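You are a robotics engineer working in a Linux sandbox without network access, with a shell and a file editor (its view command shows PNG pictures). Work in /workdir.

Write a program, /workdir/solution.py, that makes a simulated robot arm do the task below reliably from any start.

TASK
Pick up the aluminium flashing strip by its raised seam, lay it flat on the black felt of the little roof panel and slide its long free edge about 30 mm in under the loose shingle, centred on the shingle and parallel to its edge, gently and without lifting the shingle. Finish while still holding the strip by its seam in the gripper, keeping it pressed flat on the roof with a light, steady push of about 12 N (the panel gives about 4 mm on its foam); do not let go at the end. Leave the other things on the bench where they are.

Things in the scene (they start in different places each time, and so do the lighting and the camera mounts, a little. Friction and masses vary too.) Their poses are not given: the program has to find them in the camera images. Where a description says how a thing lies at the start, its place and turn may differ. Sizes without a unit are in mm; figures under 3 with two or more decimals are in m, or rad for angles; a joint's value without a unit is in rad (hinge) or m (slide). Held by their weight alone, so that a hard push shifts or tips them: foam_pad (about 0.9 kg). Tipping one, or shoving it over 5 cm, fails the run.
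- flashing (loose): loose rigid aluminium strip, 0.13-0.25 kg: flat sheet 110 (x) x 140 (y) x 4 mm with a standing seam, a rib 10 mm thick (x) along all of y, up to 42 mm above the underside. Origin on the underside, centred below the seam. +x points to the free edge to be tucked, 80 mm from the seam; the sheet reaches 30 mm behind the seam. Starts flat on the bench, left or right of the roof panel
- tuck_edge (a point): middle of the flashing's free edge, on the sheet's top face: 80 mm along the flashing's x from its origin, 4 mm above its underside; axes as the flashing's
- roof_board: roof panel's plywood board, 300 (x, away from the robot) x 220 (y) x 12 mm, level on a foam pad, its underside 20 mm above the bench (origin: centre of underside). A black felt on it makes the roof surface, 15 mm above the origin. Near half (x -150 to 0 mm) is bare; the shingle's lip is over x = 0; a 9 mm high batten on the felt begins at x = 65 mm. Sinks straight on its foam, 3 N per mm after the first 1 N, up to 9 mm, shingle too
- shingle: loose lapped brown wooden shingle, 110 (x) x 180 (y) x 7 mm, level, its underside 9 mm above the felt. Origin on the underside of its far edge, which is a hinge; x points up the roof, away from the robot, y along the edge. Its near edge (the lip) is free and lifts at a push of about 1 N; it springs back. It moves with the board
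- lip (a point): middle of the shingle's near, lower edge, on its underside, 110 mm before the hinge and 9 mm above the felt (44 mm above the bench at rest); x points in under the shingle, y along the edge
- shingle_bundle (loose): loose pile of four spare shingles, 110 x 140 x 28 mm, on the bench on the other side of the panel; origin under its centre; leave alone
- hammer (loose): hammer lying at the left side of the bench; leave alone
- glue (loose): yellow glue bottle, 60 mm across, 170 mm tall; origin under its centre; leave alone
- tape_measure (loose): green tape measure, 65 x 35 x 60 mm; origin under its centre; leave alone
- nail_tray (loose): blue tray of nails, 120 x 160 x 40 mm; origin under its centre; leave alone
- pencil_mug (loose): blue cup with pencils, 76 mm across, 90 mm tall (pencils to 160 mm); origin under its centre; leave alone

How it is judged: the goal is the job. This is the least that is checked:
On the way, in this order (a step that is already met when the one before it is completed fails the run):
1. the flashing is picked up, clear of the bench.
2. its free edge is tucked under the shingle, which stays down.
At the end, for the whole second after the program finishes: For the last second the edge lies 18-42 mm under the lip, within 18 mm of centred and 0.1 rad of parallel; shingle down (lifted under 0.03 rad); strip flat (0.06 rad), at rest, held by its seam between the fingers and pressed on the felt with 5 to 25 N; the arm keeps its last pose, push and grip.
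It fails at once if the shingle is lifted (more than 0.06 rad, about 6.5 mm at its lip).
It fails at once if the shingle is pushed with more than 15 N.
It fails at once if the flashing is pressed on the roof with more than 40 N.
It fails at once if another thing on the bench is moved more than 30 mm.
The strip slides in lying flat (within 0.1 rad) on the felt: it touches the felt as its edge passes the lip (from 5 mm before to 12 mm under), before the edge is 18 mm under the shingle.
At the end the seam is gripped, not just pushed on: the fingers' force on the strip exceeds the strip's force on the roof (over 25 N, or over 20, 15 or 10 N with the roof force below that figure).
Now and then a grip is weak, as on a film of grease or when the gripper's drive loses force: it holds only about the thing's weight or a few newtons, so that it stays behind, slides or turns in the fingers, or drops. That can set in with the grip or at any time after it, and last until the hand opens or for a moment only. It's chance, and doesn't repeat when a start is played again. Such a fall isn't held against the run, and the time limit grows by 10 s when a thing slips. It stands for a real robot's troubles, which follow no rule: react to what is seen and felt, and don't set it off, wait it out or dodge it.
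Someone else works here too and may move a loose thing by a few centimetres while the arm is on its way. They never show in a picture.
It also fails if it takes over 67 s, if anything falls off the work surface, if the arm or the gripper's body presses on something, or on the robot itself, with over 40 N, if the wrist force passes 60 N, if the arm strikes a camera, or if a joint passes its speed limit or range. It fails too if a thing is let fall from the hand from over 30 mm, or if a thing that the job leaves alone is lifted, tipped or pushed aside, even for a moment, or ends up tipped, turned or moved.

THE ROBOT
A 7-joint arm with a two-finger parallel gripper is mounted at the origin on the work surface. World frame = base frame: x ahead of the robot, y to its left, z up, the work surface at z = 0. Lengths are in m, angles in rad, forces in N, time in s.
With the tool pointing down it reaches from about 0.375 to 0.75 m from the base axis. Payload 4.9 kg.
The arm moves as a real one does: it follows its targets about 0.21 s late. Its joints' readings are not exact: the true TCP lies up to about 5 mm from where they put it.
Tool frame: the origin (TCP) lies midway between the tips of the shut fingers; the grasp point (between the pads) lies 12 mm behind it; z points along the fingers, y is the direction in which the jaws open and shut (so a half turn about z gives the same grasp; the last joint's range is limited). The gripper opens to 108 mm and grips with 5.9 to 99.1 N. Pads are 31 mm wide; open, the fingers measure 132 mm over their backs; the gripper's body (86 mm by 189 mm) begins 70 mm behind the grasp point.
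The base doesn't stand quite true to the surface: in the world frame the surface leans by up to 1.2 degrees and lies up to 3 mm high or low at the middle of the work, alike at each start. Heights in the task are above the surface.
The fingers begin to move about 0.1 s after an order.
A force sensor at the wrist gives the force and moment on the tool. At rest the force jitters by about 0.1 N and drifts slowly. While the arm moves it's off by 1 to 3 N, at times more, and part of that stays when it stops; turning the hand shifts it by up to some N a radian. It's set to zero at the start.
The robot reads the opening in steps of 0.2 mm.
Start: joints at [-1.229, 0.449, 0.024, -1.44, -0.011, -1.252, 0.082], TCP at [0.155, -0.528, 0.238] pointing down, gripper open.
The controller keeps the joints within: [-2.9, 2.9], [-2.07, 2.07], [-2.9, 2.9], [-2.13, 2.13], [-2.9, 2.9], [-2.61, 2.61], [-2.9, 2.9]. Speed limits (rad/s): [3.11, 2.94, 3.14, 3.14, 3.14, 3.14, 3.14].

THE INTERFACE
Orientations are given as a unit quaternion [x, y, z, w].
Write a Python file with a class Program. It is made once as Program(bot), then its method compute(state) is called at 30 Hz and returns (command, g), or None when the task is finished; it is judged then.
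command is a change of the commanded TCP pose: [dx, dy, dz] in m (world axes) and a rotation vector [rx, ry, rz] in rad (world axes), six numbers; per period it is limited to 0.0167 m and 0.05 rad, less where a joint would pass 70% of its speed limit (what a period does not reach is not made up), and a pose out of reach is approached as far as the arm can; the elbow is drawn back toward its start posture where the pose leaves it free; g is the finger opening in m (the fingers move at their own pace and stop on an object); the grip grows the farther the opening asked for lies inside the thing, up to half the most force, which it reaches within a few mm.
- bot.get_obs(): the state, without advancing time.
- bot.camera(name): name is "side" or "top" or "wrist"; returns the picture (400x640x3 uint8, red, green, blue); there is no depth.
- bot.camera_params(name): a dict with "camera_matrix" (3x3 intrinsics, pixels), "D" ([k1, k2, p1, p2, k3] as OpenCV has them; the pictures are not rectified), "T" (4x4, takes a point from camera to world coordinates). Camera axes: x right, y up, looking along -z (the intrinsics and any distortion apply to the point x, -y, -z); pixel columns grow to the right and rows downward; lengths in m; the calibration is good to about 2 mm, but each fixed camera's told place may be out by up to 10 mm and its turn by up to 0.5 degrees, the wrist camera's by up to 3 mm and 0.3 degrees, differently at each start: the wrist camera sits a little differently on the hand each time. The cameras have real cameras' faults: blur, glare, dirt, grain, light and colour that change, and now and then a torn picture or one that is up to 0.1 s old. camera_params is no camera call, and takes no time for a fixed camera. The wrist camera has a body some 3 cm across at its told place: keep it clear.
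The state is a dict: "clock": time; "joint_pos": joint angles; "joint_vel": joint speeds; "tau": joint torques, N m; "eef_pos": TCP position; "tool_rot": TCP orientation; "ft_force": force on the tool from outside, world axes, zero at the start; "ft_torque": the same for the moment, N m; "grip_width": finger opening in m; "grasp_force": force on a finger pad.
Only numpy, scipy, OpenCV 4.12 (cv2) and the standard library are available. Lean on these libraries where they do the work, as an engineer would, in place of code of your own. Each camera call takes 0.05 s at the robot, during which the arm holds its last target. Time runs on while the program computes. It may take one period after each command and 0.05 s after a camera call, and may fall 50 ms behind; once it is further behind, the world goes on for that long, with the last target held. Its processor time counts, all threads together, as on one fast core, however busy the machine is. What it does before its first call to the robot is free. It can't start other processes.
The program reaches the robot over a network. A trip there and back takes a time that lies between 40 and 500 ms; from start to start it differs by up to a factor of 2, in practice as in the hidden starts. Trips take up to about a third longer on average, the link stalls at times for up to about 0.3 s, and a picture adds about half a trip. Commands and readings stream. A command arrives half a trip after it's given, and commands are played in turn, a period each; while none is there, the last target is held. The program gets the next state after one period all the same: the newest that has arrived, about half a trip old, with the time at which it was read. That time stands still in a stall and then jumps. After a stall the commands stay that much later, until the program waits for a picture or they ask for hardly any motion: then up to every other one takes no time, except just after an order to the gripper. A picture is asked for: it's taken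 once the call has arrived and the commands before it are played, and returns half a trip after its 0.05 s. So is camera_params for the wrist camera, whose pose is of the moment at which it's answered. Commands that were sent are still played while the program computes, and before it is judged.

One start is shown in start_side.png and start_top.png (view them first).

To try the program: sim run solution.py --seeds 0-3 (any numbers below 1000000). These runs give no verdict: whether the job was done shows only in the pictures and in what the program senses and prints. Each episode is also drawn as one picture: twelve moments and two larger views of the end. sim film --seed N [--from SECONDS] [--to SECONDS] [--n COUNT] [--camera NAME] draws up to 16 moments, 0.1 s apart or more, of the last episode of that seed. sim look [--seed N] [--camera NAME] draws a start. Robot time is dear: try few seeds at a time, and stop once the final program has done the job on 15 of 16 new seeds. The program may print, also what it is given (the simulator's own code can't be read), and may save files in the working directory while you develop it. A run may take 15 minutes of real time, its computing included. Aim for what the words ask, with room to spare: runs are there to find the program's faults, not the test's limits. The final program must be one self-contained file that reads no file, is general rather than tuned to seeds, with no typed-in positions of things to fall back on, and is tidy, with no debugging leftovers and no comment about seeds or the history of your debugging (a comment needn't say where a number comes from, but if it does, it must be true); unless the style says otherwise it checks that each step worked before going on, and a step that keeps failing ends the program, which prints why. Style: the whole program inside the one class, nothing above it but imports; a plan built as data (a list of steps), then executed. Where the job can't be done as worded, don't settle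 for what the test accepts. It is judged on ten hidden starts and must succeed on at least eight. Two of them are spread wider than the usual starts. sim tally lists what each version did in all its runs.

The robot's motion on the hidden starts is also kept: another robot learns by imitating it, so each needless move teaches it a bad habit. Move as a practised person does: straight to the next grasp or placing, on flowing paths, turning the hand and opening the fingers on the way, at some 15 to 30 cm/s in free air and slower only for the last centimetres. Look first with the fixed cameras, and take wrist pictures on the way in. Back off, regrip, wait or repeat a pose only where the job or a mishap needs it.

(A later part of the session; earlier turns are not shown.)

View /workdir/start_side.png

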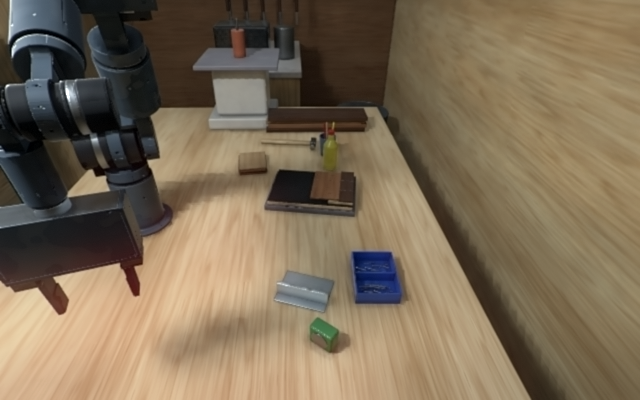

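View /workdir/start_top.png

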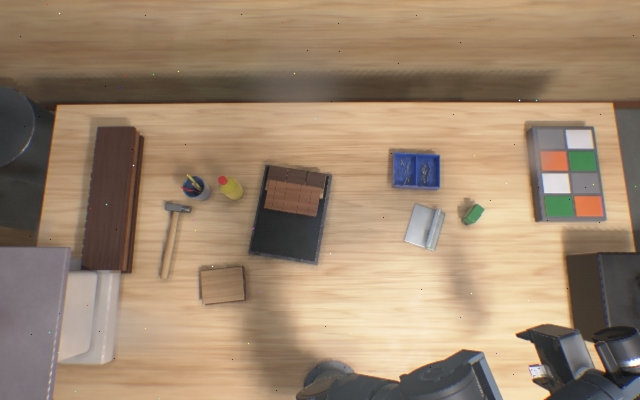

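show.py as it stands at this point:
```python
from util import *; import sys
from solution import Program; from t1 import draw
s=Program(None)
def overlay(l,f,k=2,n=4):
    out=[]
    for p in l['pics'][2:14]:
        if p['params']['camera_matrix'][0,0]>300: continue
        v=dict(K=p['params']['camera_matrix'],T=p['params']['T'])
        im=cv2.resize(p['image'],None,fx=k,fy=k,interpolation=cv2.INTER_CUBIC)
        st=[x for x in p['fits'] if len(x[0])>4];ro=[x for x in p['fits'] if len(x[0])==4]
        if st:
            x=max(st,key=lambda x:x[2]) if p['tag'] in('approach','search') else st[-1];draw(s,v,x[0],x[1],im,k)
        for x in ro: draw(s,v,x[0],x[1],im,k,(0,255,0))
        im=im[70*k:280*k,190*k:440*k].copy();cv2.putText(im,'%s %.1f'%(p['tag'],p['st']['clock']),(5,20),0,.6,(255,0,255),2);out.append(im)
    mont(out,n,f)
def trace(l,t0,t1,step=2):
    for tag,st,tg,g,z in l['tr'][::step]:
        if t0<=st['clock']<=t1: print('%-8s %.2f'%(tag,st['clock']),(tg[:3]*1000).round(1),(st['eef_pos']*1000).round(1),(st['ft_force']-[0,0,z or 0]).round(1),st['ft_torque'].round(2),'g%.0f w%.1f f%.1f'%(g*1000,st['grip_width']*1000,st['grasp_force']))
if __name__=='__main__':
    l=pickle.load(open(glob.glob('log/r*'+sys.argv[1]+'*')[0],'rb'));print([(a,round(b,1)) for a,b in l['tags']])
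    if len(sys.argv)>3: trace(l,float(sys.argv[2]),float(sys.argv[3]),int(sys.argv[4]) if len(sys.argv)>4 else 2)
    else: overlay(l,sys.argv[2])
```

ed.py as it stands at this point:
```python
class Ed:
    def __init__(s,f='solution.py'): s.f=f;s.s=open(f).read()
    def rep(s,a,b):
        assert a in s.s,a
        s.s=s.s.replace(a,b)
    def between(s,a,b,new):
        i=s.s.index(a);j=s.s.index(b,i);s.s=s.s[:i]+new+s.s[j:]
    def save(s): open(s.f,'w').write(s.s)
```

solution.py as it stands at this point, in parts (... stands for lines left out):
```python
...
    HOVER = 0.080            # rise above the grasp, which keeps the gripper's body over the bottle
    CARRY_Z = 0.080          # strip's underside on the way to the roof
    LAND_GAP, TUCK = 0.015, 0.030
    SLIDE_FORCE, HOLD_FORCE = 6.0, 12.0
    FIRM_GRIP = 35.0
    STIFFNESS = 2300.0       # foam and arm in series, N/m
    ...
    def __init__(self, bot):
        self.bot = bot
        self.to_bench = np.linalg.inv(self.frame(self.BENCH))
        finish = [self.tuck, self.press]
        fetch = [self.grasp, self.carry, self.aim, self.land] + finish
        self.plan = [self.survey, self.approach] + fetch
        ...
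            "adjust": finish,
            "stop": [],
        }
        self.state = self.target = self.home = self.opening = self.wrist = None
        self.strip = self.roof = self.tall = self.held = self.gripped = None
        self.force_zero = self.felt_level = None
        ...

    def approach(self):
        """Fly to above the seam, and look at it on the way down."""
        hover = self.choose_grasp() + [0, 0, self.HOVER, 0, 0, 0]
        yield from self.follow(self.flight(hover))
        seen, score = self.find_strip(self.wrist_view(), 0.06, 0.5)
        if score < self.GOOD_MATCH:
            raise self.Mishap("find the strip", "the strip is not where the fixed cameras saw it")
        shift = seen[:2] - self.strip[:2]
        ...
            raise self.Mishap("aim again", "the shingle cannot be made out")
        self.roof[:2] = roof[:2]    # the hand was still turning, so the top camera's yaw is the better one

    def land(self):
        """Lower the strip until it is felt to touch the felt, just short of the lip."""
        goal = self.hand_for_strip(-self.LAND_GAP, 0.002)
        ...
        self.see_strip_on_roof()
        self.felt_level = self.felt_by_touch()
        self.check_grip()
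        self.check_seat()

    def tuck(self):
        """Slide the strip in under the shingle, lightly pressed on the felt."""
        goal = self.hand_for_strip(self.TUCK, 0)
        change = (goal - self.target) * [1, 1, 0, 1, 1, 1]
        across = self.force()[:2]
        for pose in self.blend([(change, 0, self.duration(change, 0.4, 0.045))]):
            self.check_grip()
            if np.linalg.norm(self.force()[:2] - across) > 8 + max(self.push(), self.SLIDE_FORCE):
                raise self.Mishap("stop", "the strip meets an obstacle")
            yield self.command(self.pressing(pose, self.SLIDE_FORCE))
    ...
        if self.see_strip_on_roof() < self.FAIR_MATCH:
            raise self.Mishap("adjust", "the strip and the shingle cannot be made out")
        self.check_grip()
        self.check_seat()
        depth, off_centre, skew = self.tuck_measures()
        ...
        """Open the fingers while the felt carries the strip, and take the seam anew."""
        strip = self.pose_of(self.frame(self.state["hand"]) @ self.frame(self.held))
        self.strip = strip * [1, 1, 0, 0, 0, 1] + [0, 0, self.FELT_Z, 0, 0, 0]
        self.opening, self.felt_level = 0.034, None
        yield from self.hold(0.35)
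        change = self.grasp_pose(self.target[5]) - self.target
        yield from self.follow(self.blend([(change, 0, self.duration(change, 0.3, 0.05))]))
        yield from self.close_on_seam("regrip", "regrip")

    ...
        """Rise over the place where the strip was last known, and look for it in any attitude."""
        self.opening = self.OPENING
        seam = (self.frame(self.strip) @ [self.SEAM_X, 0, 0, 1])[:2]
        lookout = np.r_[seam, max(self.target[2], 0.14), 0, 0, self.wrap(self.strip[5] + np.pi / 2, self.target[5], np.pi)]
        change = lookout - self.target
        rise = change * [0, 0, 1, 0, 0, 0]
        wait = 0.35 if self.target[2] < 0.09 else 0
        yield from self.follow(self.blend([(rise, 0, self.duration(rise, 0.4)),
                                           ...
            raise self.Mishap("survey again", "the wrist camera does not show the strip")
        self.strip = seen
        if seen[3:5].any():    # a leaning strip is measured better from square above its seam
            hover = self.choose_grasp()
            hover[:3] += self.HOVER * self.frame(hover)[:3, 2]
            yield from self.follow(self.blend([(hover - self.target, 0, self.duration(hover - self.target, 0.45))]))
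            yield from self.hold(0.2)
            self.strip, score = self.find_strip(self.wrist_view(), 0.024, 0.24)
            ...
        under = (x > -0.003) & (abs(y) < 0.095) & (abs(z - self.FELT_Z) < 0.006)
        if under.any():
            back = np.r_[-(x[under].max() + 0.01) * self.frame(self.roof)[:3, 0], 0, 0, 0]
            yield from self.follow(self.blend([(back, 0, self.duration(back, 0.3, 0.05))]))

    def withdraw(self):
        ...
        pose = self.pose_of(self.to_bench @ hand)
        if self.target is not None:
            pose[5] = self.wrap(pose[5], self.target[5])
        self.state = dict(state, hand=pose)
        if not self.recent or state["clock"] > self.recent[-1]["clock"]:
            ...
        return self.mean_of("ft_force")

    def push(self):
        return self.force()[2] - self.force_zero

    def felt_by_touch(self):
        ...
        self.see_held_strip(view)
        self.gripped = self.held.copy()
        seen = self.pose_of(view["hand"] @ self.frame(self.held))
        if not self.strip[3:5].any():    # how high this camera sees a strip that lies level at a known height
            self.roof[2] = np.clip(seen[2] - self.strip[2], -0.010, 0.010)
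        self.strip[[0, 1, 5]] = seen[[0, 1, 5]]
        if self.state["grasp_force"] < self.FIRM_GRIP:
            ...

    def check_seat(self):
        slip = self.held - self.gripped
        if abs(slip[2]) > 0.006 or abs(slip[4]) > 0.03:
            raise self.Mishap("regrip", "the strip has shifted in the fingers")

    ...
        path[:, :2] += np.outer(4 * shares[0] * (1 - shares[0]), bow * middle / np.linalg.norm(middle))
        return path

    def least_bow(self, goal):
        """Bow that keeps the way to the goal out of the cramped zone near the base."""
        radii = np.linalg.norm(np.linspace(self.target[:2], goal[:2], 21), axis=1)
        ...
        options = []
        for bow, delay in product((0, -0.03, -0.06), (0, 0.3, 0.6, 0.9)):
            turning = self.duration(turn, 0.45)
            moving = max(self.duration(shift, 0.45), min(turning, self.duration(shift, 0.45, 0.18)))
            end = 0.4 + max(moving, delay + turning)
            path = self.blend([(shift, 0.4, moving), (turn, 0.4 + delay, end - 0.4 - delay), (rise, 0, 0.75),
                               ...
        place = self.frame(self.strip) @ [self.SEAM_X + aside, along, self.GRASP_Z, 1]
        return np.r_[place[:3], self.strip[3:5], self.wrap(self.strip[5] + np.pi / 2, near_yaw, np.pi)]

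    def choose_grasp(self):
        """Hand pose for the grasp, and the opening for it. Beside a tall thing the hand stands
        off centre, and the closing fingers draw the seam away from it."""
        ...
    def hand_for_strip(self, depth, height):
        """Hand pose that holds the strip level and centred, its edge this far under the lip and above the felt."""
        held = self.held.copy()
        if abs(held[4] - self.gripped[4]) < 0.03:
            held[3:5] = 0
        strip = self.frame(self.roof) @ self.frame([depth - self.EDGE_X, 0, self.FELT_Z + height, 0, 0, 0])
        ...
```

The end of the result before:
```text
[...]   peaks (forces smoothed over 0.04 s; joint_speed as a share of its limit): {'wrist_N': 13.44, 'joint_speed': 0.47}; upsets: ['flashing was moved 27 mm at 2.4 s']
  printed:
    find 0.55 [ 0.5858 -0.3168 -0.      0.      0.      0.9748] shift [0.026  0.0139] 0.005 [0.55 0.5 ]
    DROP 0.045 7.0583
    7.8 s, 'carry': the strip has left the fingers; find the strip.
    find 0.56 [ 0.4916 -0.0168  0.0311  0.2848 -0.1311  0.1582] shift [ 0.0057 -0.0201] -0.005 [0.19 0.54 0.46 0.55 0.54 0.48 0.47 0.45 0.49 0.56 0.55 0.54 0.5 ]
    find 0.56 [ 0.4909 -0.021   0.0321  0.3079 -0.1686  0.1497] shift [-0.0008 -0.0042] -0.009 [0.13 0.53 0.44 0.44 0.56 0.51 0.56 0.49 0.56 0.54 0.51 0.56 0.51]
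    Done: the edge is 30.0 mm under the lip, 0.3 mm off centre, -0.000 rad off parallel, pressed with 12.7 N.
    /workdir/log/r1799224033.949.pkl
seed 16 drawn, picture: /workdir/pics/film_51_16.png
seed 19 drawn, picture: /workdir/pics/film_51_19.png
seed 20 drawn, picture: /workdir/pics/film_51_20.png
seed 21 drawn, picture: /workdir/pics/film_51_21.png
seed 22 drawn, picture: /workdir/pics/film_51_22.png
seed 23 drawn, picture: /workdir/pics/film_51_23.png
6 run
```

```bash
cd /workdir; sim film --seed 21 --from 4.5 --to 9 --n 12 --camera side; python3 show.py 018.575 w0.png
```

View /workdir/w0.png

View /workdir/pics/film_51_21.png

```text
picture: /workdir/pics/part_0_21.png
[('approach', 0.0), ('grasp', 4.8), ('carry', 6.7), ('search', 8.8), ('grasp', 12.0), ('carry', 14.8), ('land', 16.8), ('tuck', 18.9), ('press', 20.6)]
```

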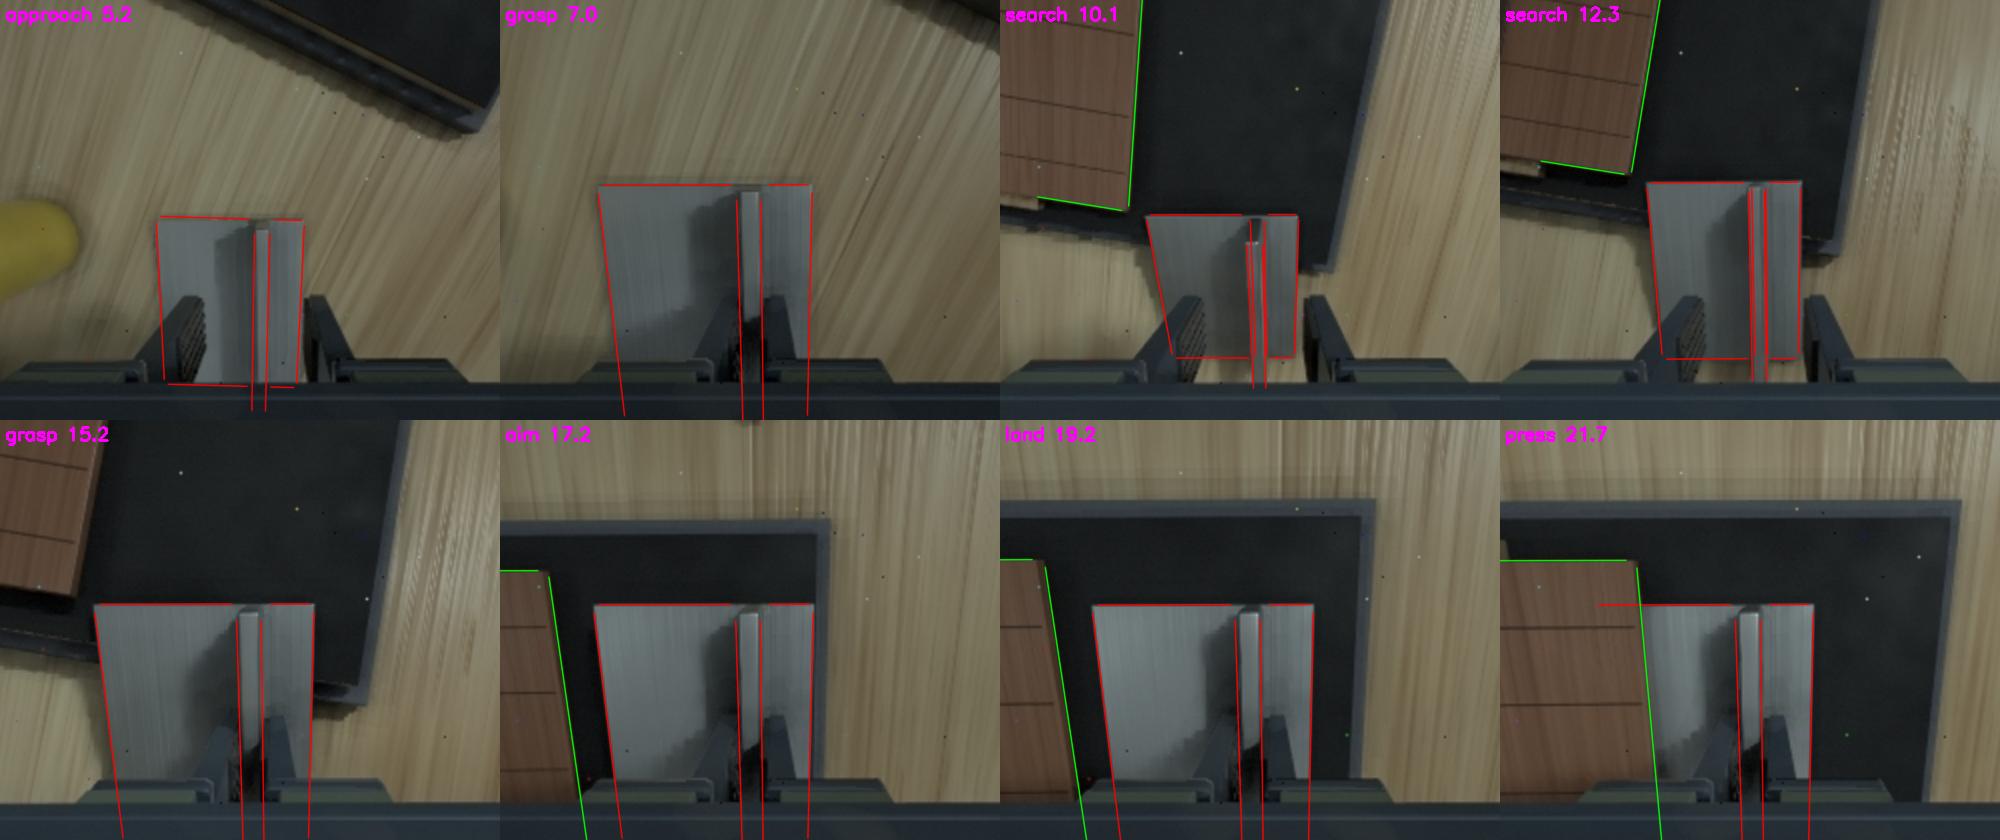

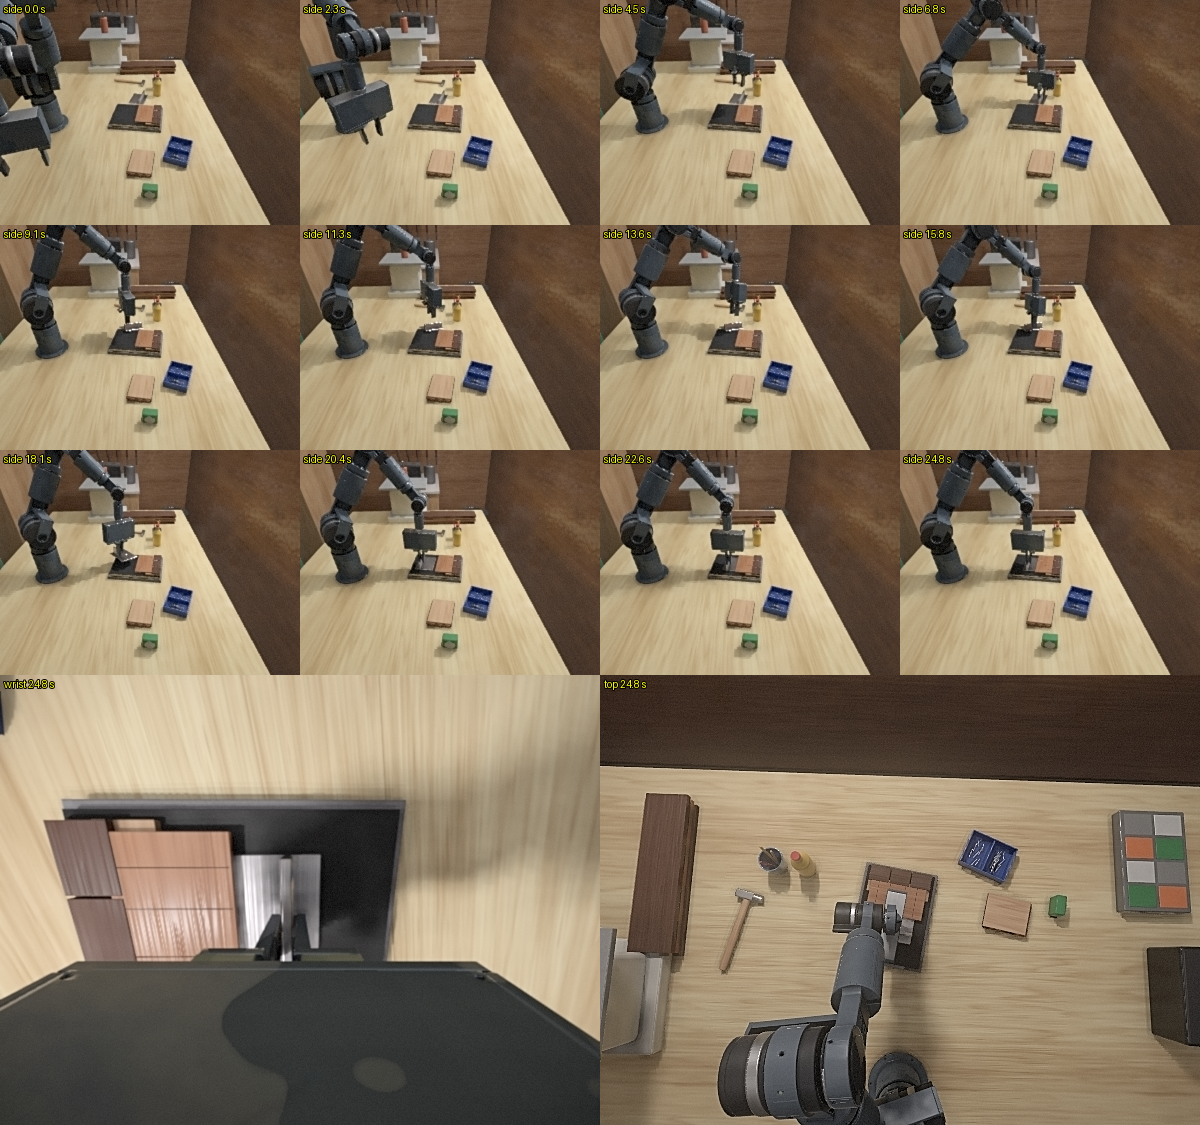

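```bash
cd /workdir; python3 - <<'E'
from ed import Ed
e=Ed()
e.rep('''        hover = self.choose_grasp() + [0, 0, self.HOVER, 0, 0, 0]
        yield from self.follow(self.flight(hover))
''','''        yield from self.follow(self.flight(self.lookout(self.choose_grasp())))
''')
e.rep('''            hover = self.choose_grasp()
            hover[:3] += self.HOVER * self.frame(hover)[:3, 2]
            yield from self.follow(self.blend([(hover - self.target, 0, self.duration(hover - self.target, 0.45))]))
''','''            yield from self.follow(self.line(self.lookout(self.choose_grasp()) - self.target, 0.45))
''')
e.rep("self.follow(self.blend([(change, 0, self.duration(change, 0.3, 0.05))]))","self.follow(self.line(change, 0.3, 0.05))")
e.rep("self.follow(self.blend([(back, 0, self.duration(back, 0.3, 0.05))]))","self.follow(self.line(back, 0.3, 0.05))")
e.rep("self.blend([(change, 0, self.duration(change, 0.4, 0.045))])","self.line(change, 0.4, 0.045)")
e.rep("    def least_bow",'''    def line(self, change, ramp, speed=SPEED):
        return self.blend([(change, 0, self.duration(change, ramp, speed))])

    def least_bow''')
e.rep("    def choose_grasp",'''    def lookout(self, grasp):
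        """The pose on the way in to a grasp from which the wrist camera sees the whole strip."""
        return np.r_[(self.frame(grasp) @ [-0.012, 0, self.HOVER, 1])[:3], grasp[3:]]

    def choose_grasp''')
e.rep('''        lookout = np.r_[seam, max(self.target[2], 0.14), 0, 0, self.wrap(self.strip[5] + np.pi / 2, self.target[5], np.pi)]
        change = lookout - self.target
''','''        yaw = self.wrap(self.strip[5] + np.pi / 2, self.target[5], np.pi)
        change = np.r_[seam, max(self.target[2], 0.14), 0, 0, yaw] - self.target
''')
e.between('    def land(self)','    def tuck(self)','''    def lower(self):
        """Bring the strip down to the felt, just short of the lip; the force while it hangs is the zero."""
        goal = self.hand_for_strip(-self.LAND_GAP, 0.002)
        change = goal - self.target
        descent = change * [0, 0, 1, 0, 0, 0]
        aside = self.duration(change - descent, 0.3)
        hanging = [self.force()]
        for pose in self.blend([(change - descent, 0, aside), (descent, max(aside - 0.4, 0), 0.7)]):
            self.check_not_dropped()
            if self.state["hand"][2] > goal[2] + 0.008:
                hanging.append(self.state["ft_force"])
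            self.force_zero = np.median(hanging, axis=0)
            if self.push() > self.SLIDE_FORCE:
                break
            yield self.command(pose)

    def seat(self):
        """Feel for the felt, take up the sliding force, and see that the strip lies flat and firmly held."""
        self.felt_level, touching = None, 0
        for _ in range(round(5 / self.DT)):
            self.check_not_dropped()
            touching = touching + 1 if self.push() > self.TOUCH_FORCE else 0
            if touching > 5:
                break
            pose = self.pressing(self.target, self.SLIDE_FORCE if touching else self.HOLD_FORCE)
            yield self.command(pose if touching or pose[2] < self.target[2] else self.target)
        else:
            raise self.Mishap("stop", "the felt is not where it was seen")
        self.see_strip_on_roof()
        self.check_grip()
        if self.push() < self.TOUCH_FORCE:
            raise self.Mishap("seat again", "the strip does not bear on the felt")
        self.check_unshifted()
        self.felt_level = self.felt_by_touch()

''')
e.between("        finish = [","        self.state = ",'''        insert = [self.seat, self.tuck, self.press]
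        place = [self.aim, self.lower] + insert
        fetch = [self.grasp, self.carry] + place
        self.plan = [self.survey, self.approach] + fetch
        self.remedies = {
            "survey again": [self.withdraw] + self.plan,
            "find the strip": [self.search] + fetch,
            "grasp again": fetch,
            "aim again": place,
            "regrip": [self.regrip] + insert,
            "seat again": insert,
            "adjust": [self.tuck, self.press],
            "stop": [],
        }
''')
e.rep("check_seat","check_unshifted")
e.rep("SLIDE_FORCE, HOLD_FORCE = 6.0, 12.0","TOUCH_FORCE, SLIDE_FORCE, HOLD_FORCE = 2.5, 6.0, 12.0\n    ROLL_LIMIT = 0.025       # more would use up the 5 mm of play under the lip")
e.rep("abs(slip[4]) > 0.03","abs(slip[4]) > self.ROLL_LIMIT");e.rep("self.gripped[4]) < 0.03","self.gripped[4]) < self.ROLL_LIMIT")
e.rep("        across = self.force()[:2]\n","");e.rep("self.force()[:2] - across","(self.force() - self.force_zero)[:2]")
e.rep("self.force()[2] - self.force_zero","(self.force() - self.force_zero)[2]")
e.rep("self.opening, self.felt_level = 0.034, None","self.opening = 0.034")
e.rep('''        if not self.strip[3:5].any():    # how high this camera sees a strip that lies level at a known height
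''','''        if self.strip[3:5].any():    # it leant, so any roll seen in the fingers is real
            self.gripped[4] = 0
        else:                        # it lay at a known height, so this is the camera's error in height
''')
e.rep("TRIES = 4","TRIES = 5");e.rep("self.duration(shift, 0.45, 0.18)","self.duration(shift, 0.45, 0.15)")
e.save()
E
cat solution.py; awk 'length>120' solution.py
```

```text
from collections import Counter, deque
from itertools import product

import cv2
import numpy as np
from scipy.optimize import least_squares
from scipy.spatial.transform import Rotation


class Program:
    """Picks up the flashing, tucks it under the shingle and holds it pressed on the felt.

    A pose is [x, y, z, tilt about x, tilt about y, yaw]; a frame is its 4x4 matrix.
    bench: the base frame laid true to the work surface; poses are kept in it.
    strip: origin under the middle of the sheet, x toward the free edge.
    roof:  origin on the bench under the middle of the lip, x in under the shingle.
    hand:  origin at the TCP, z up along the fingers, y along the jaws' travel.
    """

    DT = 1 / 30
    BENCH = (0, 0, -0.003, -0.009, -0.006, 0)    # in the base frame; measured by touch and wrist camera
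    SEAM_X, EDGE_X, FELT_Z = -0.025, 0.055, 0.035
    PAD, BODY, SHEET = (0.158, 0.118), (0.043, 0.095), (0.055, 0.070)    # half sizes
    MASS_CENTRE = (-0.012, 0, 0.012)
    GRASP_Z = 0.018          # finger tips above the strip's underside
    OPENING = 0.050
    HOVER = 0.080            # rise above the grasp, which keeps the gripper's body over the bottle
    CARRY_Z = 0.080          # strip's underside on the way to the roof
    LAND_GAP, TUCK = 0.015, 0.030
    TOUCH_FORCE, SLIDE_FORCE, HOLD_FORCE = 2.5, 6.0, 12.0
    ROLL_LIMIT = 0.025       # more would use up the 5 mm of play under the lip
    FIRM_GRIP = 35.0
    STIFFNESS = 2300.0       # foam and arm in series, N/m
    SPEED, TURN_RATE = 0.28, 1.12
    FAIR_MATCH, GOOD_MATCH = 0.15, 0.22    # edge support, from 0 to 1
    TRIES = 5

    # Straight edges of the things: the two ends in mm, and a weight.
    STRIP = np.array([
        [55, -66, 3, 55, 66, 3, 1.0], [-55, -66, 3, -55, 66, 3, 1.0],
        [-14, -70, 3, 52, -70, 3, 0.9], [-14, 70, 3, 52, 70, 3, 0.9],
        [-53, -70, 3, -33, -70, 3, 0.3], [-53, 70, 3, -33, 70, 3, 0.3],
        [-20, -66, 42, -20, 66, 42, 0.5], [-30, -66, 42, -30, 66, 42, 0.5],
        [-20, -66, 4, -20, 66, 4, 0.3], [-30, -66, 4, -30, 66, 4, 0.3]])
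    OUTLINE, STRIP_NEAR, STRIP_TUCKED = STRIP[:4], STRIP[:8], STRIP[1:8]
    ROOF = np.array([
        [0, -87, 47, 0, 0, 47, 1.0], [0, 0, 47, 0, 87, 47, 1.0],
        [3, -90, 51, 62, -90, 51, 1.0], [3, 90, 51, 62, 90, 51, 1.0],
        [-158, -110, 19, -158, 110, 19, 0.5],
        [-150, -118, 19, 60, -118, 19, 0.7], [-150, 118, 19, 60, 118, 19, 0.7]])
    SHINGLE = ROOF[:4]

    class Mishap(Exception):
        """A step's check failed; the arguments are the remedy's name and the reason."""

    # ---------------------------------------------------------------- the plan

    def __init__(self, bot):
        self.bot = bot
        self.to_bench = np.linalg.inv(self.frame(self.BENCH))
        insert = [self.seat, self.tuck, self.press]
        place = [self.aim, self.lower] + insert
        fetch = [self.grasp, self.carry] + place
        self.plan = [self.survey, self.approach] + fetch
        self.remedies = {
            "survey again": [self.withdraw] + self.plan,
            "find the strip": [self.search] + fetch,
            "grasp again": fetch,
            "aim again": place,
            "regrip": [self.regrip] + insert,
            "seat again": insert,
            "adjust": [self.tuck, self.press],
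            "stop": [],
        }
        self.state = self.target = self.home = self.opening = self.wrist = None
        self.strip = self.roof = self.tall = self.held = self.gripped = None
        self.force_zero = self.felt_level = None
        self.vain_places = []
        self.recent = deque(maxlen=12)
        self.commands = self.execute()

    def compute(self, state):
        self.sense(state)
        command = next(self.commands, None)
        return None if command is None else (command, self.opening)

    def execute(self):
        self.target = self.state["hand"].copy()
        self.home, self.opening = self.target.copy(), self.state["grip_width"]
        steps, failures = deque(self.plan), Counter()
        while steps:
            step = steps.popleft()
            try:
                yield from step() or ()
            except self.Mishap as mishap:
                remedy, reason = mishap.args
                failures[step] += 1
                if failures[step] >= self.TRIES or not self.remedies[remedy]:
                    print(f"Giving up at '{step.__name__}': {reason}.")
                    return
                print(f"{self.state['clock']:.1f} s, '{step.__name__}': {reason}; {remedy}.")
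                steps = deque(self.remedies[remedy])

    # ---------------------------------------------------------------- the steps

    def survey(self):
        """Find the roof, the strip and the tall things with the fixed cameras."""
        if self.wrist is None:
            self.wrist = self.bot.camera_params("wrist")
            self.wrist["mount"] = np.linalg.inv(self.frame(self.target)) @ self.to_bench @ self.wrist["T"]
        views = [self.fixed_view("top"), self.fixed_view("side")]
        bench = np.stack(np.meshgrid(np.arange(0.2, 0.9, 0.005), np.arange(-0.7, 0.7, 0.005), indexing="ij"), -1)
        self.roof, roof_score = self.spot_roof(views, bench)
        off_roof = self.gap_to_box(bench, self.roof, *self.PAD) > 0.03
        self.tall, tray = self.spot_other_things(views, bench, off_roof)
        taken = [tray] + [place for place, _ in self.tall]
        vacant = np.all([np.linalg.norm(bench - place, axis=2) > 0.07 for place in taken], axis=0)
        self.strip, strip_score = self.spot_strip(views, bench, vacant & (off_roof | (self.held is not None)))
        if roof_score < self.GOOD_MATCH or strip_score < self.FAIR_MATCH:
            raise self.Mishap("survey again", "the fixed cameras do not show the roof and the strip")

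    def approach(self):
        """Fly to above the seam, and look at it on the way down."""
        yield from self.follow(self.flight(self.lookout(self.choose_grasp())))
        seen, score = self.find_strip(self.wrist_view(), 0.06, 0.5)
        if score < self.GOOD_MATCH:
            raise self.Mishap("find the strip", "the strip is not where the fixed cameras saw it")
        shift = seen[:2] - self.strip[:2]
        if np.linalg.norm(shift) < 0.022:    # as small as the top camera's own error, which the tall things share
            self.tall += [(place + shift, radius) for place, radius in self.tall]
        self.strip = seen

    def grasp(self):
        """Come down around the seam and grip it."""
        goal = self.choose_grasp()
        up = self.frame(goal)[:3, 2]
        change = goal - self.target
        descent = np.r_[up * (change[:3] @ up), 0, 0, 0]
        aside = self.duration(change - descent, 0.3)
        down = self.duration(descent, 0.45, 0.06 if goal[3:5].any() else 0.16)
        path = self.blend([(change - descent, 0, aside), (descent, max(aside - 0.4, 0), down)])
        zero = self.force()
        for pose in path:
            if np.linalg.norm(self.force() - zero) > 12:
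                raise self.Mishap("find the strip", "the fingers touched something on the way down")
            yield self.command(pose)
        yield from self.close_on_seam("find the strip", "grasp again")

    def carry(self):
        """Lift the strip and bring it, turned, to above the bare felt."""
        yield from self.draw_from_under_shingle()
        start = self.target[2]
        for pose in self.carrying_path(self.hand_for_strip(-0.028, 0.028)):
            if self.state["grasp_force"] < self.FIRM_GRIP and self.target[2] < start + 0.015:
                raise self.Mishap("grasp again", "the grip went weak before the strip was up")
            self.check_not_dropped()
            yield self.command(pose)

    def aim(self):
        """See how the strip sits in the fingers and where exactly the lip is."""
        view = self.wrist_view()
        self.check_not_dropped()
        if self.see_held_strip(view) < self.FAIR_MATCH:
            raise self.Mishap("aim again", "the strip cannot be made out in the fingers")
        strip = view["hand"] @ self.frame(self.held)
        self.hide(view, strip, [-0.057, -0.072, 0], [0.057, 0.072, 0.004])
        roof, score = self.find_roof(view, 0.032, 0.08)
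        if score < self.FAIR_MATCH:
            raise self.Mishap("aim again", "the shingle cannot be made out")
        self.roof[:2] = roof[:2]    # the hand was still turning, so the top camera's yaw is the better one

    def lower(self):
        """Bring the strip down to the felt, just short of the lip; the force while it hangs is the zero."""
        goal = self.hand_for_strip(-self.LAND_GAP, 0.002)
        change = goal - self.target
        descent = change * [0, 0, 1, 0, 0, 0]
        aside = self.duration(change - descent, 0.3)
        hanging = [self.force()]
        for pose in self.blend([(change - descent, 0, aside), (descent, max(aside - 0.4, 0), 0.7)]):
            self.check_not_dropped()
            if self.state["hand"][2] > goal[2] + 0.008:
                hanging.append(self.state["ft_force"])
            self.force_zero = np.median(hanging, axis=0)
            if self.push() > self.SLIDE_FORCE:
                break
            yield self.command(pose)

    def seat(self):
        """Feel for the felt, take up the sliding force, and see that the strip lies flat and firmly held."""
        self.felt_level, touching = None, 0
        for _ in range(round(5 / self.DT)):
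            self.check_not_dropped()
            touching = touching + 1 if self.push() > self.TOUCH_FORCE else 0
            if touching > 5:
                break
            pose = self.pressing(self.target, self.SLIDE_FORCE if touching else self.HOLD_FORCE)
            yield self.command(pose if touching or pose[2] < self.target[2] else self.target)
        else:
            raise self.Mishap("stop", "the felt is not where it was seen")
        self.see_strip_on_roof()
        self.check_grip()
        if self.push() < self.TOUCH_FORCE:
            raise self.Mishap("seat again", "the strip does not bear on the felt")
        self.check_unshifted()
        self.felt_level = self.felt_by_touch()

    def tuck(self):
        """Slide the strip in under the shingle, lightly pressed on the felt."""
        goal = self.hand_for_strip(self.TUCK, 0)
        change = (goal - self.target) * [1, 1, 0, 1, 1, 1]
        for pose in self.line(change, 0.4, 0.045):
            self.check_grip()
            if np.linalg.norm((self.force() - self.force_zero)[:2]) > 8 + max(self.push(), self.SLIDE_FORCE):
                raise self.Mishap("stop", "the strip meets an obstacle")
            yield self.command(self.pressing(pose, self.SLIDE_FORCE))

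    def press(self):
        """Build up the holding force, and check the finished job."""
        asked, steady = self.HOLD_FORCE, 0
        for tick in range(round(4 / self.DT)):
            self.check_grip()
            error = self.HOLD_FORCE - self.push()
            steady = steady + 1 if abs(error) < 1.2 else 0
            if steady >= 5:
                break
            if tick * self.DT > 0.7:    # by now what is left is the arm's sag, not its lag
                asked += np.clip(error, -3, 3) * self.DT
            yield self.command(self.pressing(self.target, asked))
        if self.see_strip_on_roof() < self.FAIR_MATCH:
            raise self.Mishap("adjust", "the strip and the shingle cannot be made out")
        self.check_grip()
        self.check_unshifted()
        depth, off_centre, skew = self.tuck_measures()
        report = (f"{depth * 1000:.1f} mm under the lip, {off_centre * 1000:.1f} mm off centre, "
                  f"{skew:.3f} rad off parallel, pressed with {self.push():.1f} N")
        if (abs(depth - self.TUCK) > 0.005 or abs(off_centre) > 0.007 or abs(skew) > 0.04
                or abs(self.push() - self.HOLD_FORCE) > 3):
            raise self.Mishap("adjust", "the edge is " + report)
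        print(f"Done: the edge is {report}.")

    # ---------------------------------------------------------------- the remedies

    def regrip(self):
        """Open the fingers while the felt carries the strip, and take the seam anew."""
        strip = self.pose_of(self.frame(self.state["hand"]) @ self.frame(self.held))
        self.strip = strip * [1, 1, 0, 0, 0, 1] + [0, 0, self.FELT_Z, 0, 0, 0]
        self.opening = 0.034
        yield from self.hold(0.35)
        change = self.grasp_pose(self.target[5]) - self.target
        yield from self.follow(self.line(change, 0.3, 0.05))
        yield from self.close_on_seam("regrip", "regrip")

    def search(self):
        """Rise over the place where the strip was last known, and look for it in any attitude."""
        self.opening = self.OPENING
        seam = (self.frame(self.strip) @ [self.SEAM_X, 0, 0, 1])[:2]
        yaw = self.wrap(self.strip[5] + np.pi / 2, self.target[5], np.pi)
        change = np.r_[seam, max(self.target[2], 0.14), 0, 0, yaw] - self.target
        rise = change * [0, 0, 1, 0, 0, 0]
        wait = 0.35 if self.target[2] < 0.09 else 0
        yield from self.follow(self.blend([(rise, 0, self.duration(rise, 0.4)),
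                                           (change - rise, wait, self.duration(change - rise, 0.4))]))
        yield from self.hold(0.2)
        seen, score = self.find_strip(self.wrist_view(), 0.08, 0.9)
        if score < self.GOOD_MATCH:
            self.vain_places.append(self.strip[:2])
            raise self.Mishap("survey again", "the wrist camera does not show the strip")
        self.strip = seen
        if seen[3:5].any():    # a leaning strip is measured better from square above its seam
            yield from self.follow(self.line(self.lookout(self.choose_grasp()) - self.target, 0.45))
            yield from self.hold(0.2)
            self.strip, score = self.find_strip(self.wrist_view(), 0.024, 0.24)
            if score < self.GOOD_MATCH:
                raise self.Mishap("find the strip", "the leaning strip cannot be made out")

    def draw_from_under_shingle(self):
        """A dropped strip may have skidded under the lip, and must not be lifted there."""
        corners = np.array([[x * self.SHEET[0], y * self.SHEET[1], 0, 1] for x in (-1, 1) for y in (-1, 1)])
        x, y, z, _ = np.linalg.inv(self.frame(self.roof)) @ self.frame(self.strip) @ corners.T
        under = (x > -0.003) & (abs(y) < 0.095) & (abs(z - self.FELT_Z) < 0.006)
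        if under.any():
            back = np.r_[-(x[under].max() + 0.01) * self.frame(self.roof)[:3, 0], 0, 0, 0]
            yield from self.follow(self.line(back, 0.3, 0.05))

    def withdraw(self):
        """Take the arm out of the fixed cameras' view."""
        if np.linalg.norm(self.home - self.target) > 0.01:
            yield from self.follow(self.flight(self.home))

    # ---------------------------------------------------------------- grip and touch

    def sense(self, state):
        hand = np.eye(4)
        hand[:3, :3] = Rotation.from_quat(state["tool_rot"]).as_matrix() * [1, -1, -1]
< truncated lines 295-576 >
... 2).astype(np.float32)
        return cv2.remap(picture, flat, None, cv2.INTER_LINEAR).reshape(pixels.shape[:-1] + picture.shape[2:])

    @staticmethod
    def alignment(field, direction):
        """How strongly the field shows an edge that runs in this direction."""
        dx, dy = direction[..., 0], direction[..., 1]
        return (field[..., 0] * (dy * dy - dx * dx) - 2 * field[..., 1] * dx * dy) / (dx * dx + dy * dy + 1e-9)

    def scores(self, view, edges, frames, blur=1.0, count=6):
        """Mean support for the edges in the picture, for each of many frames."""
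        field = cv2.GaussianBlur(view["field"], (0, 0), blur) if blur else view["field"]
        ends, scores = edges[:, :6].reshape(-1, 3) / 1000, []
        for part in np.array_split(frames, len(frames) // 2000 + 1):
            points = ends @ part[:, :3, :3].transpose(0, 2, 1) + part[:, None, :3, 3]
            pixels = self.project(view, points).astype(np.float32)
            start, run = pixels[:, 0::2], pixels[:, 1::2] - pixels[:, 0::2]
            seen = sum(self.sample(field, start + share * run) for share in np.linspace(0, 1, count).tolist())
            scores.append(self.alignment(seen / count, run) @ edges[:, 6] / edges[:, 6].sum())
        return np.concatenate(scores)

    def frames_around(self, pose, spans, steps):
        """Frames on a grid around a pose, in its own axes; the turns vary slowest."""
        axes = [np.arange(-round(span / step), round(span / step) + 1) * step for span, step in zip(spans, steps)]
        shifts = np.array(list(product(*axes[:3])))
        turns = self.frame(pose) @ self.frame([(0, 0, 0, *turn) for turn in product(*axes[3:])])
        frames = np.repeat(turns[:, None], len(shifts), axis=1)
        frames[..., :3, 3] += shifts @ self.frame(pose)[:3, :3].T
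        return frames.reshape(-1, 4, 4)

    def fit(self, view, edges, frame, freedom):
        """Draw a frame's edges onto the picture's. Freedom gives the likely size of the change
        in each of the frame's own six axes, 0 for none. Returns the frame and its score."""
        free = np.flatnonzero(freedom)
        sizes = np.array(freedom)[free]
        shares = np.linspace(0, 1, 14)[:, None, None]
        points = ((1 - shares) * edges[:, :3] + shares * edges[:, 3:6]) / 1000

        def moved(change):
            pose = np.zeros(6)
            pose[free] = change * sizes
            return frame @ self.frame(pose)

        def pixels(change):
            placed = moved(change)
            return self.project(view, points @ placed[:3, :3].T + placed[:3, 3])

        change = np.zeros(len(free))
        for reach in (4, 2.5, 1.5):
            here = pixels(change)
            run = here[-1] - here[0]
            normal = run[:, ::-1] * [-1, 1] / np.linalg.norm(run, axis=1, keepdims=True)
            offsets = np.linspace(-reach, reach, 17)
            seen = self.sample(view["field"], here + offsets[:, None, None, None] * normal)
            strength = np.maximum(self.alignment(seen, run), 0) * np.exp(-0.4 * (offsets / reach) ** 2)[:, None, None]
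            near_peak = np.maximum(strength - 0.8 * strength.max(0), 0) + 1e-9
            found = here + (np.tensordot(offsets, near_peak, 1) / near_peak.sum(0))[..., None] * normal
            weight = 1.5 * np.sqrt(strength.max(0) * edges[:, 6])

            def errors(change):
                return np.r_[(weight * ((pixels(change) - found) * normal).sum(-1)).ravel(), change]

            change = least_squares(errors, change, loss="soft_l1", max_nfev=3, x_scale="jac").x
        return moved(change), self.scores(view, edges, moved(change)[None], 0, 14)[0]

    # ---------------------------------------------------------------- the fixed cameras

    def overhead(self, view, bench, height):
        """The picture as a map of the level plane at this height."""
        points = np.dstack([bench, np.full(bench.shape[:2], height)])
        return self.sample(view["image"], self.project(view, points)).astype(np.float32)

    @staticmethod
    def blob(values, inner, outer):
        return cv2.blur(values, (inner, inner)) - cv2.blur(values, (outer, outer))

    @staticmethod
    def peak(bench, values):
        return bench[np.unravel_index(np.argmax(values), values.shape)]

    def spot_roof(self, views, bench):
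        """Of the darkest large patches ahead of the robot, the one that the roof's edges fit best."""
        darkness = -sum(self.blob(np.log(self.overhead(v, bench, self.FELT_Z).max(2) + 20), 27, 81) for v in views)
        darkness *= (np.linalg.norm(bench, axis=2) < 0.78) & (abs(bench[..., 1]) < 0.8 * bench[..., 0])
        options = []
        while len(options) < 3 and not any(score > 0.6 for _, score in options):
            felt = self.peak(bench, darkness)
            darkness[np.linalg.norm(bench - felt, axis=2) < 0.1] = 0
            frames = self.frames_around(np.r_[felt + [0.07, 0], 0, 0, 0, 0], [0.06, 0.06, 0, 0, 0, 0.64],
                                        [0.005, 0.005, 1, 1, 1, 0.04])
            best = frames[np.argmax(self.scores(views[0], self.ROOF, frames))]
            options.append(self.fit(views[0], self.ROOF, best, [0.01, 0.01, 0, 0, 0, 0.05]))
        frame, score = max(options, key=lambda option: option[1])
        return self.pose_of(frame), score

    def metal_map(self, view, bench):
        """1 where the bench shows bright and grey rather than wooden; burnt-out pixels count less."""
        image = self.overhead(view, bench, 0.004)
        red, green, blue = np.moveaxis(np.log(image + 10), 2, 0)
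        cool, light = blue - (red + green) / 2, (red + green + blue) / 3
        grey = 1 - cool / min(np.median(cool), -0.1)
        tests = [1.6 * grey, 2.8 - grey, (light - np.median(light) + 1.1) / 0.3, (0.3 - green + red) / 0.1]
        return np.clip(tests, 0, 1).prod(0) * (1 - 0.6 * np.clip((image.min(2) - 238) / 12, 0, 1))

    def edge_map(self, view, edges, bench, yaws, count):
        """Best support for the edges, over these yaws, with the thing standing at each place of the map."""
        places = bench[::2, ::2]
        frames = np.tile(self.frame([[0, 0, 0, 0, 0, yaw] for yaw in yaws]), places.shape[:2] + (1, 1, 1))
        frames[..., :2, 3] = places[:, :, None]
        support = self.scores(view, edges, frames.reshape(-1, 4, 4), 1.2, count).reshape(frames.shape[:3]).max(2)
        return support.repeat(2, 0).repeat(2, 1)

    def spot_strip(self, views, bench, vacant):
        """Of the metal-like rectangles, the one whose edges match best in both cameras."""
        maps = [self.metal_map(view, bench) for view in views]
        metal = np.minimum(*(cv2.blur(m, (17, 17)) for m in maps)) + 1.5 * sum(self.blob(m, 17, 45) for m in maps)
        for place in self.vain_places:
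            metal[np.linalg.norm(bench - place, axis=2) < 0.06] *= 0.4
        outline = self.edge_map(views[0], self.OUTLINE, bench, np.arange(16) * np.pi / 16, 5)
        likeness = (metal + 5 * outline) * vacant * (np.linalg.norm(bench, axis=2) < 0.8)
        options = []
        for _ in range(3):
            place, colour = self.peak(bench, likeness), self.peak(metal, likeness)
            likeness[np.linalg.norm(bench - place, axis=2) < 0.06] = 0
            frames = self.frames_around(np.r_[place, 0, 0, 0, 0], [0.028, 0.028, 0, 0, 0, np.pi],
                                        [0.004, 0.004, 1, 1, 1, np.pi / 32]).reshape(65, -1, 4, 4)
            top, side = (self.scores(view, self.STRIP, frames.reshape(-1, 4, 4)).reshape(65, -1) for view in views)
            both = top.max(1) + side.max(1)
            turn = np.argmax(both)
            options.append((max(both[turn] - 0.3, 0.02) * colour, frames[turn, np.argmax(top[turn])], both[turn] / 2))
        _, frame, score = max(options, key=lambda option: option[0])
        return self.pose_of(self.fit(views[0], self.STRIP_NEAR, frame, [0.01, 0.01, 0, 0, 0, 0.1])[0]), score

    def spot_other_things(self, views, bench, off_roof):
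        """Place and radius of the tall things, the yellow bottle and the round blue cup; and the tray's place."""
        def tint(view, height, mix, most):
            value = mix(*np.moveaxis(np.log(self.overhead(view, bench, height) + 10), 2, 0))
            return np.clip(value - np.median(value), 0, most)

        def yellow(view, height):
            return cv2.blur(tint(view, height, lambda r, g, b: np.minimum(r, g + 0.15) - b, 0.5), (9, 9))

        def blue(view, height):
            return tint(view, height, lambda r, g, b: b - r - 3 * np.maximum(g - np.maximum(r, b), 0), 0.7)

        top, side = views
        bottle = self.peak(bench, (4 * yellow(top, 0.07) + yellow(side, 0.03) + yellow(side, 0.09)) * off_roof)
        tray = self.peak(bench, cv2.blur(blue(top, 0.03) + blue(side, 0.03), (27, 27)) * off_roof)
        ring = np.array([[39 * np.cos(a), 39 * np.sin(a), 88] for a in np.linspace(0, 2 * np.pi, 13)])
        rim = self.edge_map(top, np.c_[ring[:-1], ring[1:], np.ones(12)], bench, [0], 3)
        cup = 2 * rim + self.blob(blue(top, 0.08), 13, 29) + 0.5 * self.blob(blue(side, 0.05), 11, 29)
        elsewhere = np.minimum(np.linalg.norm(bench - tray, axis=2) - 0.12, np.linalg.norm(bench - bottle, axis=2) - 0.06) > 0
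        return [(bottle, 0.030), (self.peak(bench, cup * off_roof * elsewhere), 0.040)], tray

    # ---------------------------------------------------------------- the wrist camera

    def find_strip(self, view, span, turn):
        """Pose and score of the loose strip near its last known pose."""
        if self.held is not None and self.gap_to_box(self.strip, self.roof, *self.PAD) < 0.12:
            return self.find_fallen_strip(view, span, turn)
        frames = self.frames_around(self.strip * [1, 1, 0, 0, 0, 1], [span, span, 0, 0, 0, turn],
                                    [0.005, 0.005, 1, 1, 1, 0.07])
        frames = frames[np.argsort(self.scores(view, self.OUTLINE, frames, 1.5))[-200:]]
        options = []
        for ends in (frames, frames @ self.frame([0, 0, 0, 0, 0, np.pi])):
            best = ends[np.argmax(self.scores(view, self.STRIP_NEAR, ends, 1.2, 12))]
            options.append(self.fit(view, self.STRIP_NEAR, best, [0.01, 0.01, 0.01, 0, 0, 0.1]))
        frame, score = max(options, key=lambda option: option[1])
        return self.pose_of(frame) * [1, 1, 0, 0, 0, 1], score

    def find_fallen_strip(self, view, span, turn):
        """The same for a strip that has fallen beside the roof, onto it or across its edge."""
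        frames = self.frames_around(self.strip * [1, 1, 0, 0, 0, 1], [span, span, 0, 0, 0, turn],
                                    [0.006, 0.006, 1, 1, 1, 0.08])
        frames = self.resting(frames, self.find_roof(view, 0.02, 0.02)[0])
        best = frames[np.argsort(self.scores(view, self.STRIP, frames, 1.5))[-12:]]
        frame, score = max((self.fit(view, self.STRIP, frame, [0.01, 0.01, 0.003, 0.04, 0.04, 0.1]) for frame in best),
                           key=lambda option: option[1])
        pose = self.pose_of(frame)
        level = self.FELT_Z if self.gap_to_box(pose, self.roof, *self.PAD) == 0 else 0
        if np.linalg.norm(pose[3:5]) < 0.08 and abs(pose[2] - level) < 0.011:
            pose[2:5] = level, 0, 0
        return pose, score

    def resting(self, frames, roof):
        """Each level frame, raised and tilted in the three ways in which the strip's mass lies lowest there."""
        underside = np.array(list(product(np.linspace(-0.055, 0.055, 10), np.linspace(-0.07, 0.07, 12), [0], [1])))
        x, y, _, _ = np.moveaxis(np.linalg.inv(self.frame(roof)) @ frames @ underside.T, 1, 0)
        felt, shingle = (abs(x) < 0.15) & (abs(y) < 0.11), (x > 0) & (x < 0.15) & (abs(y) < 0.09)
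        ground = (self.FELT_Z * felt + 0.016 * shingle).astype(np.float32)
        tilts = self.frames_around(np.zeros(6), [0, 0, 0, 0.63, 0.63, 0], [1, 1, 1, 0.09, 0.09, 1])
        height = np.zeros((len(frames), len(tilts)), np.float32)
        for below, rise in zip(ground.T, (underside @ tilts[:, 2].T).astype(np.float32)):
            np.maximum(height, below[:, None] - rise, out=height)
        lowest = np.argsort(height + tilts[:, 2, :3] @ self.MASS_CENTRE, axis=1)[:, :3]
        rested = frames[:, None] @ tilts[lowest]
        rested[..., 2, 3] = np.take_along_axis(height, lowest, 1)
        return rested.reshape(-1, 4, 4)

    def see_held_strip(self, view):
        """Update the strip's pose in the hand. The pads leave it free to slide along and down, and to roll."""
        depth, off_centre, _ = self.tuck_measures()
        expected = view["hand"] @ self.frame(self.held)
        if -0.006 < depth < 0.06 and abs(off_centre) < 0.03:    # with the free edge hidden, height and roll do not show
            frame, score = self.fit(view, self.STRIP_TUCKED, expected, [0.002, 0.01, 0, 0, 0, 0.005])
        else:
            freedom = [0.003, 0.01, 0.005, 0.03, 0, 0.01]
            frame, score = self.fit(view, self.STRIP_NEAR, expected, freedom)
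            frames = self.frames_around(self.pose_of(expected), [0.003, 0.024, 0.021, 0.36, 0, 0],
                                        [0.003, 0.003, 0.007, 0.09, 1, 1])
            support = self.scores(view, self.STRIP_NEAR, np.concatenate([frame[None], frames]))
            if support.max() > support[0] + 0.03:
                frame, score = self.fit(view, self.STRIP_NEAR, frames[np.argmax(support[1:])], freedom)
        if score >= self.FAIR_MATCH:
            self.held = self.pose_of(np.linalg.inv(view["hand"]) @ frame)
        return score

    def find_roof(self, view, span, turn):
        """Pose and score of the roof near its last known pose, which stands if the picture is poor."""
        frames = self.frames_around(self.roof, [span, span, 0, 0, 0, turn], [0.002, 0.002, 1, 1, 1, 0.02])
        best = frames[np.argmax(self.scores(view, self.ROOF if span > 0.01 else self.SHINGLE, frames))]
        frame, score = self.fit(view, self.SHINGLE, best, [0.005, 0.005, 0, 0, 0, 0.02])
        return self.pose_of(frame) if score >= self.FAIR_MATCH else self.roof, score

    def see_strip_on_roof(self):
        """Measure the strip against the shingle in one picture, so that the camera's errors cancel."""
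        view = self.wrist_view()
        self.target = np.r_[self.state["hand"][:2], self.target[2], self.state["hand"][3:]]
        score = self.see_held_strip(view)
        self.roof[2] = (view["hand"] @ self.frame(self.held))[2, 3] - self.FELT_Z
        self.roof, roof_score = self.find_roof(view, 0.008, 0.02)
        return min(score, roof_score)
        if self.state["grip_width"] < 0.008 or (self.state["grip_width"] > 0.013 and self.state["grasp_force"] > self.FIRM_GRIP):
        return np.hypot(np.maximum(abs(cos * dx + sin * dy) - half_x, 0), np.maximum(abs(cos * dy - sin * dx) - half_y, 0))
        elsewhere = np.minimum(np.linalg.norm(bench - tray, axis=2) - 0.12, np.linalg.norm(bench - bottle, axis=2) - 0.06) > 0
```

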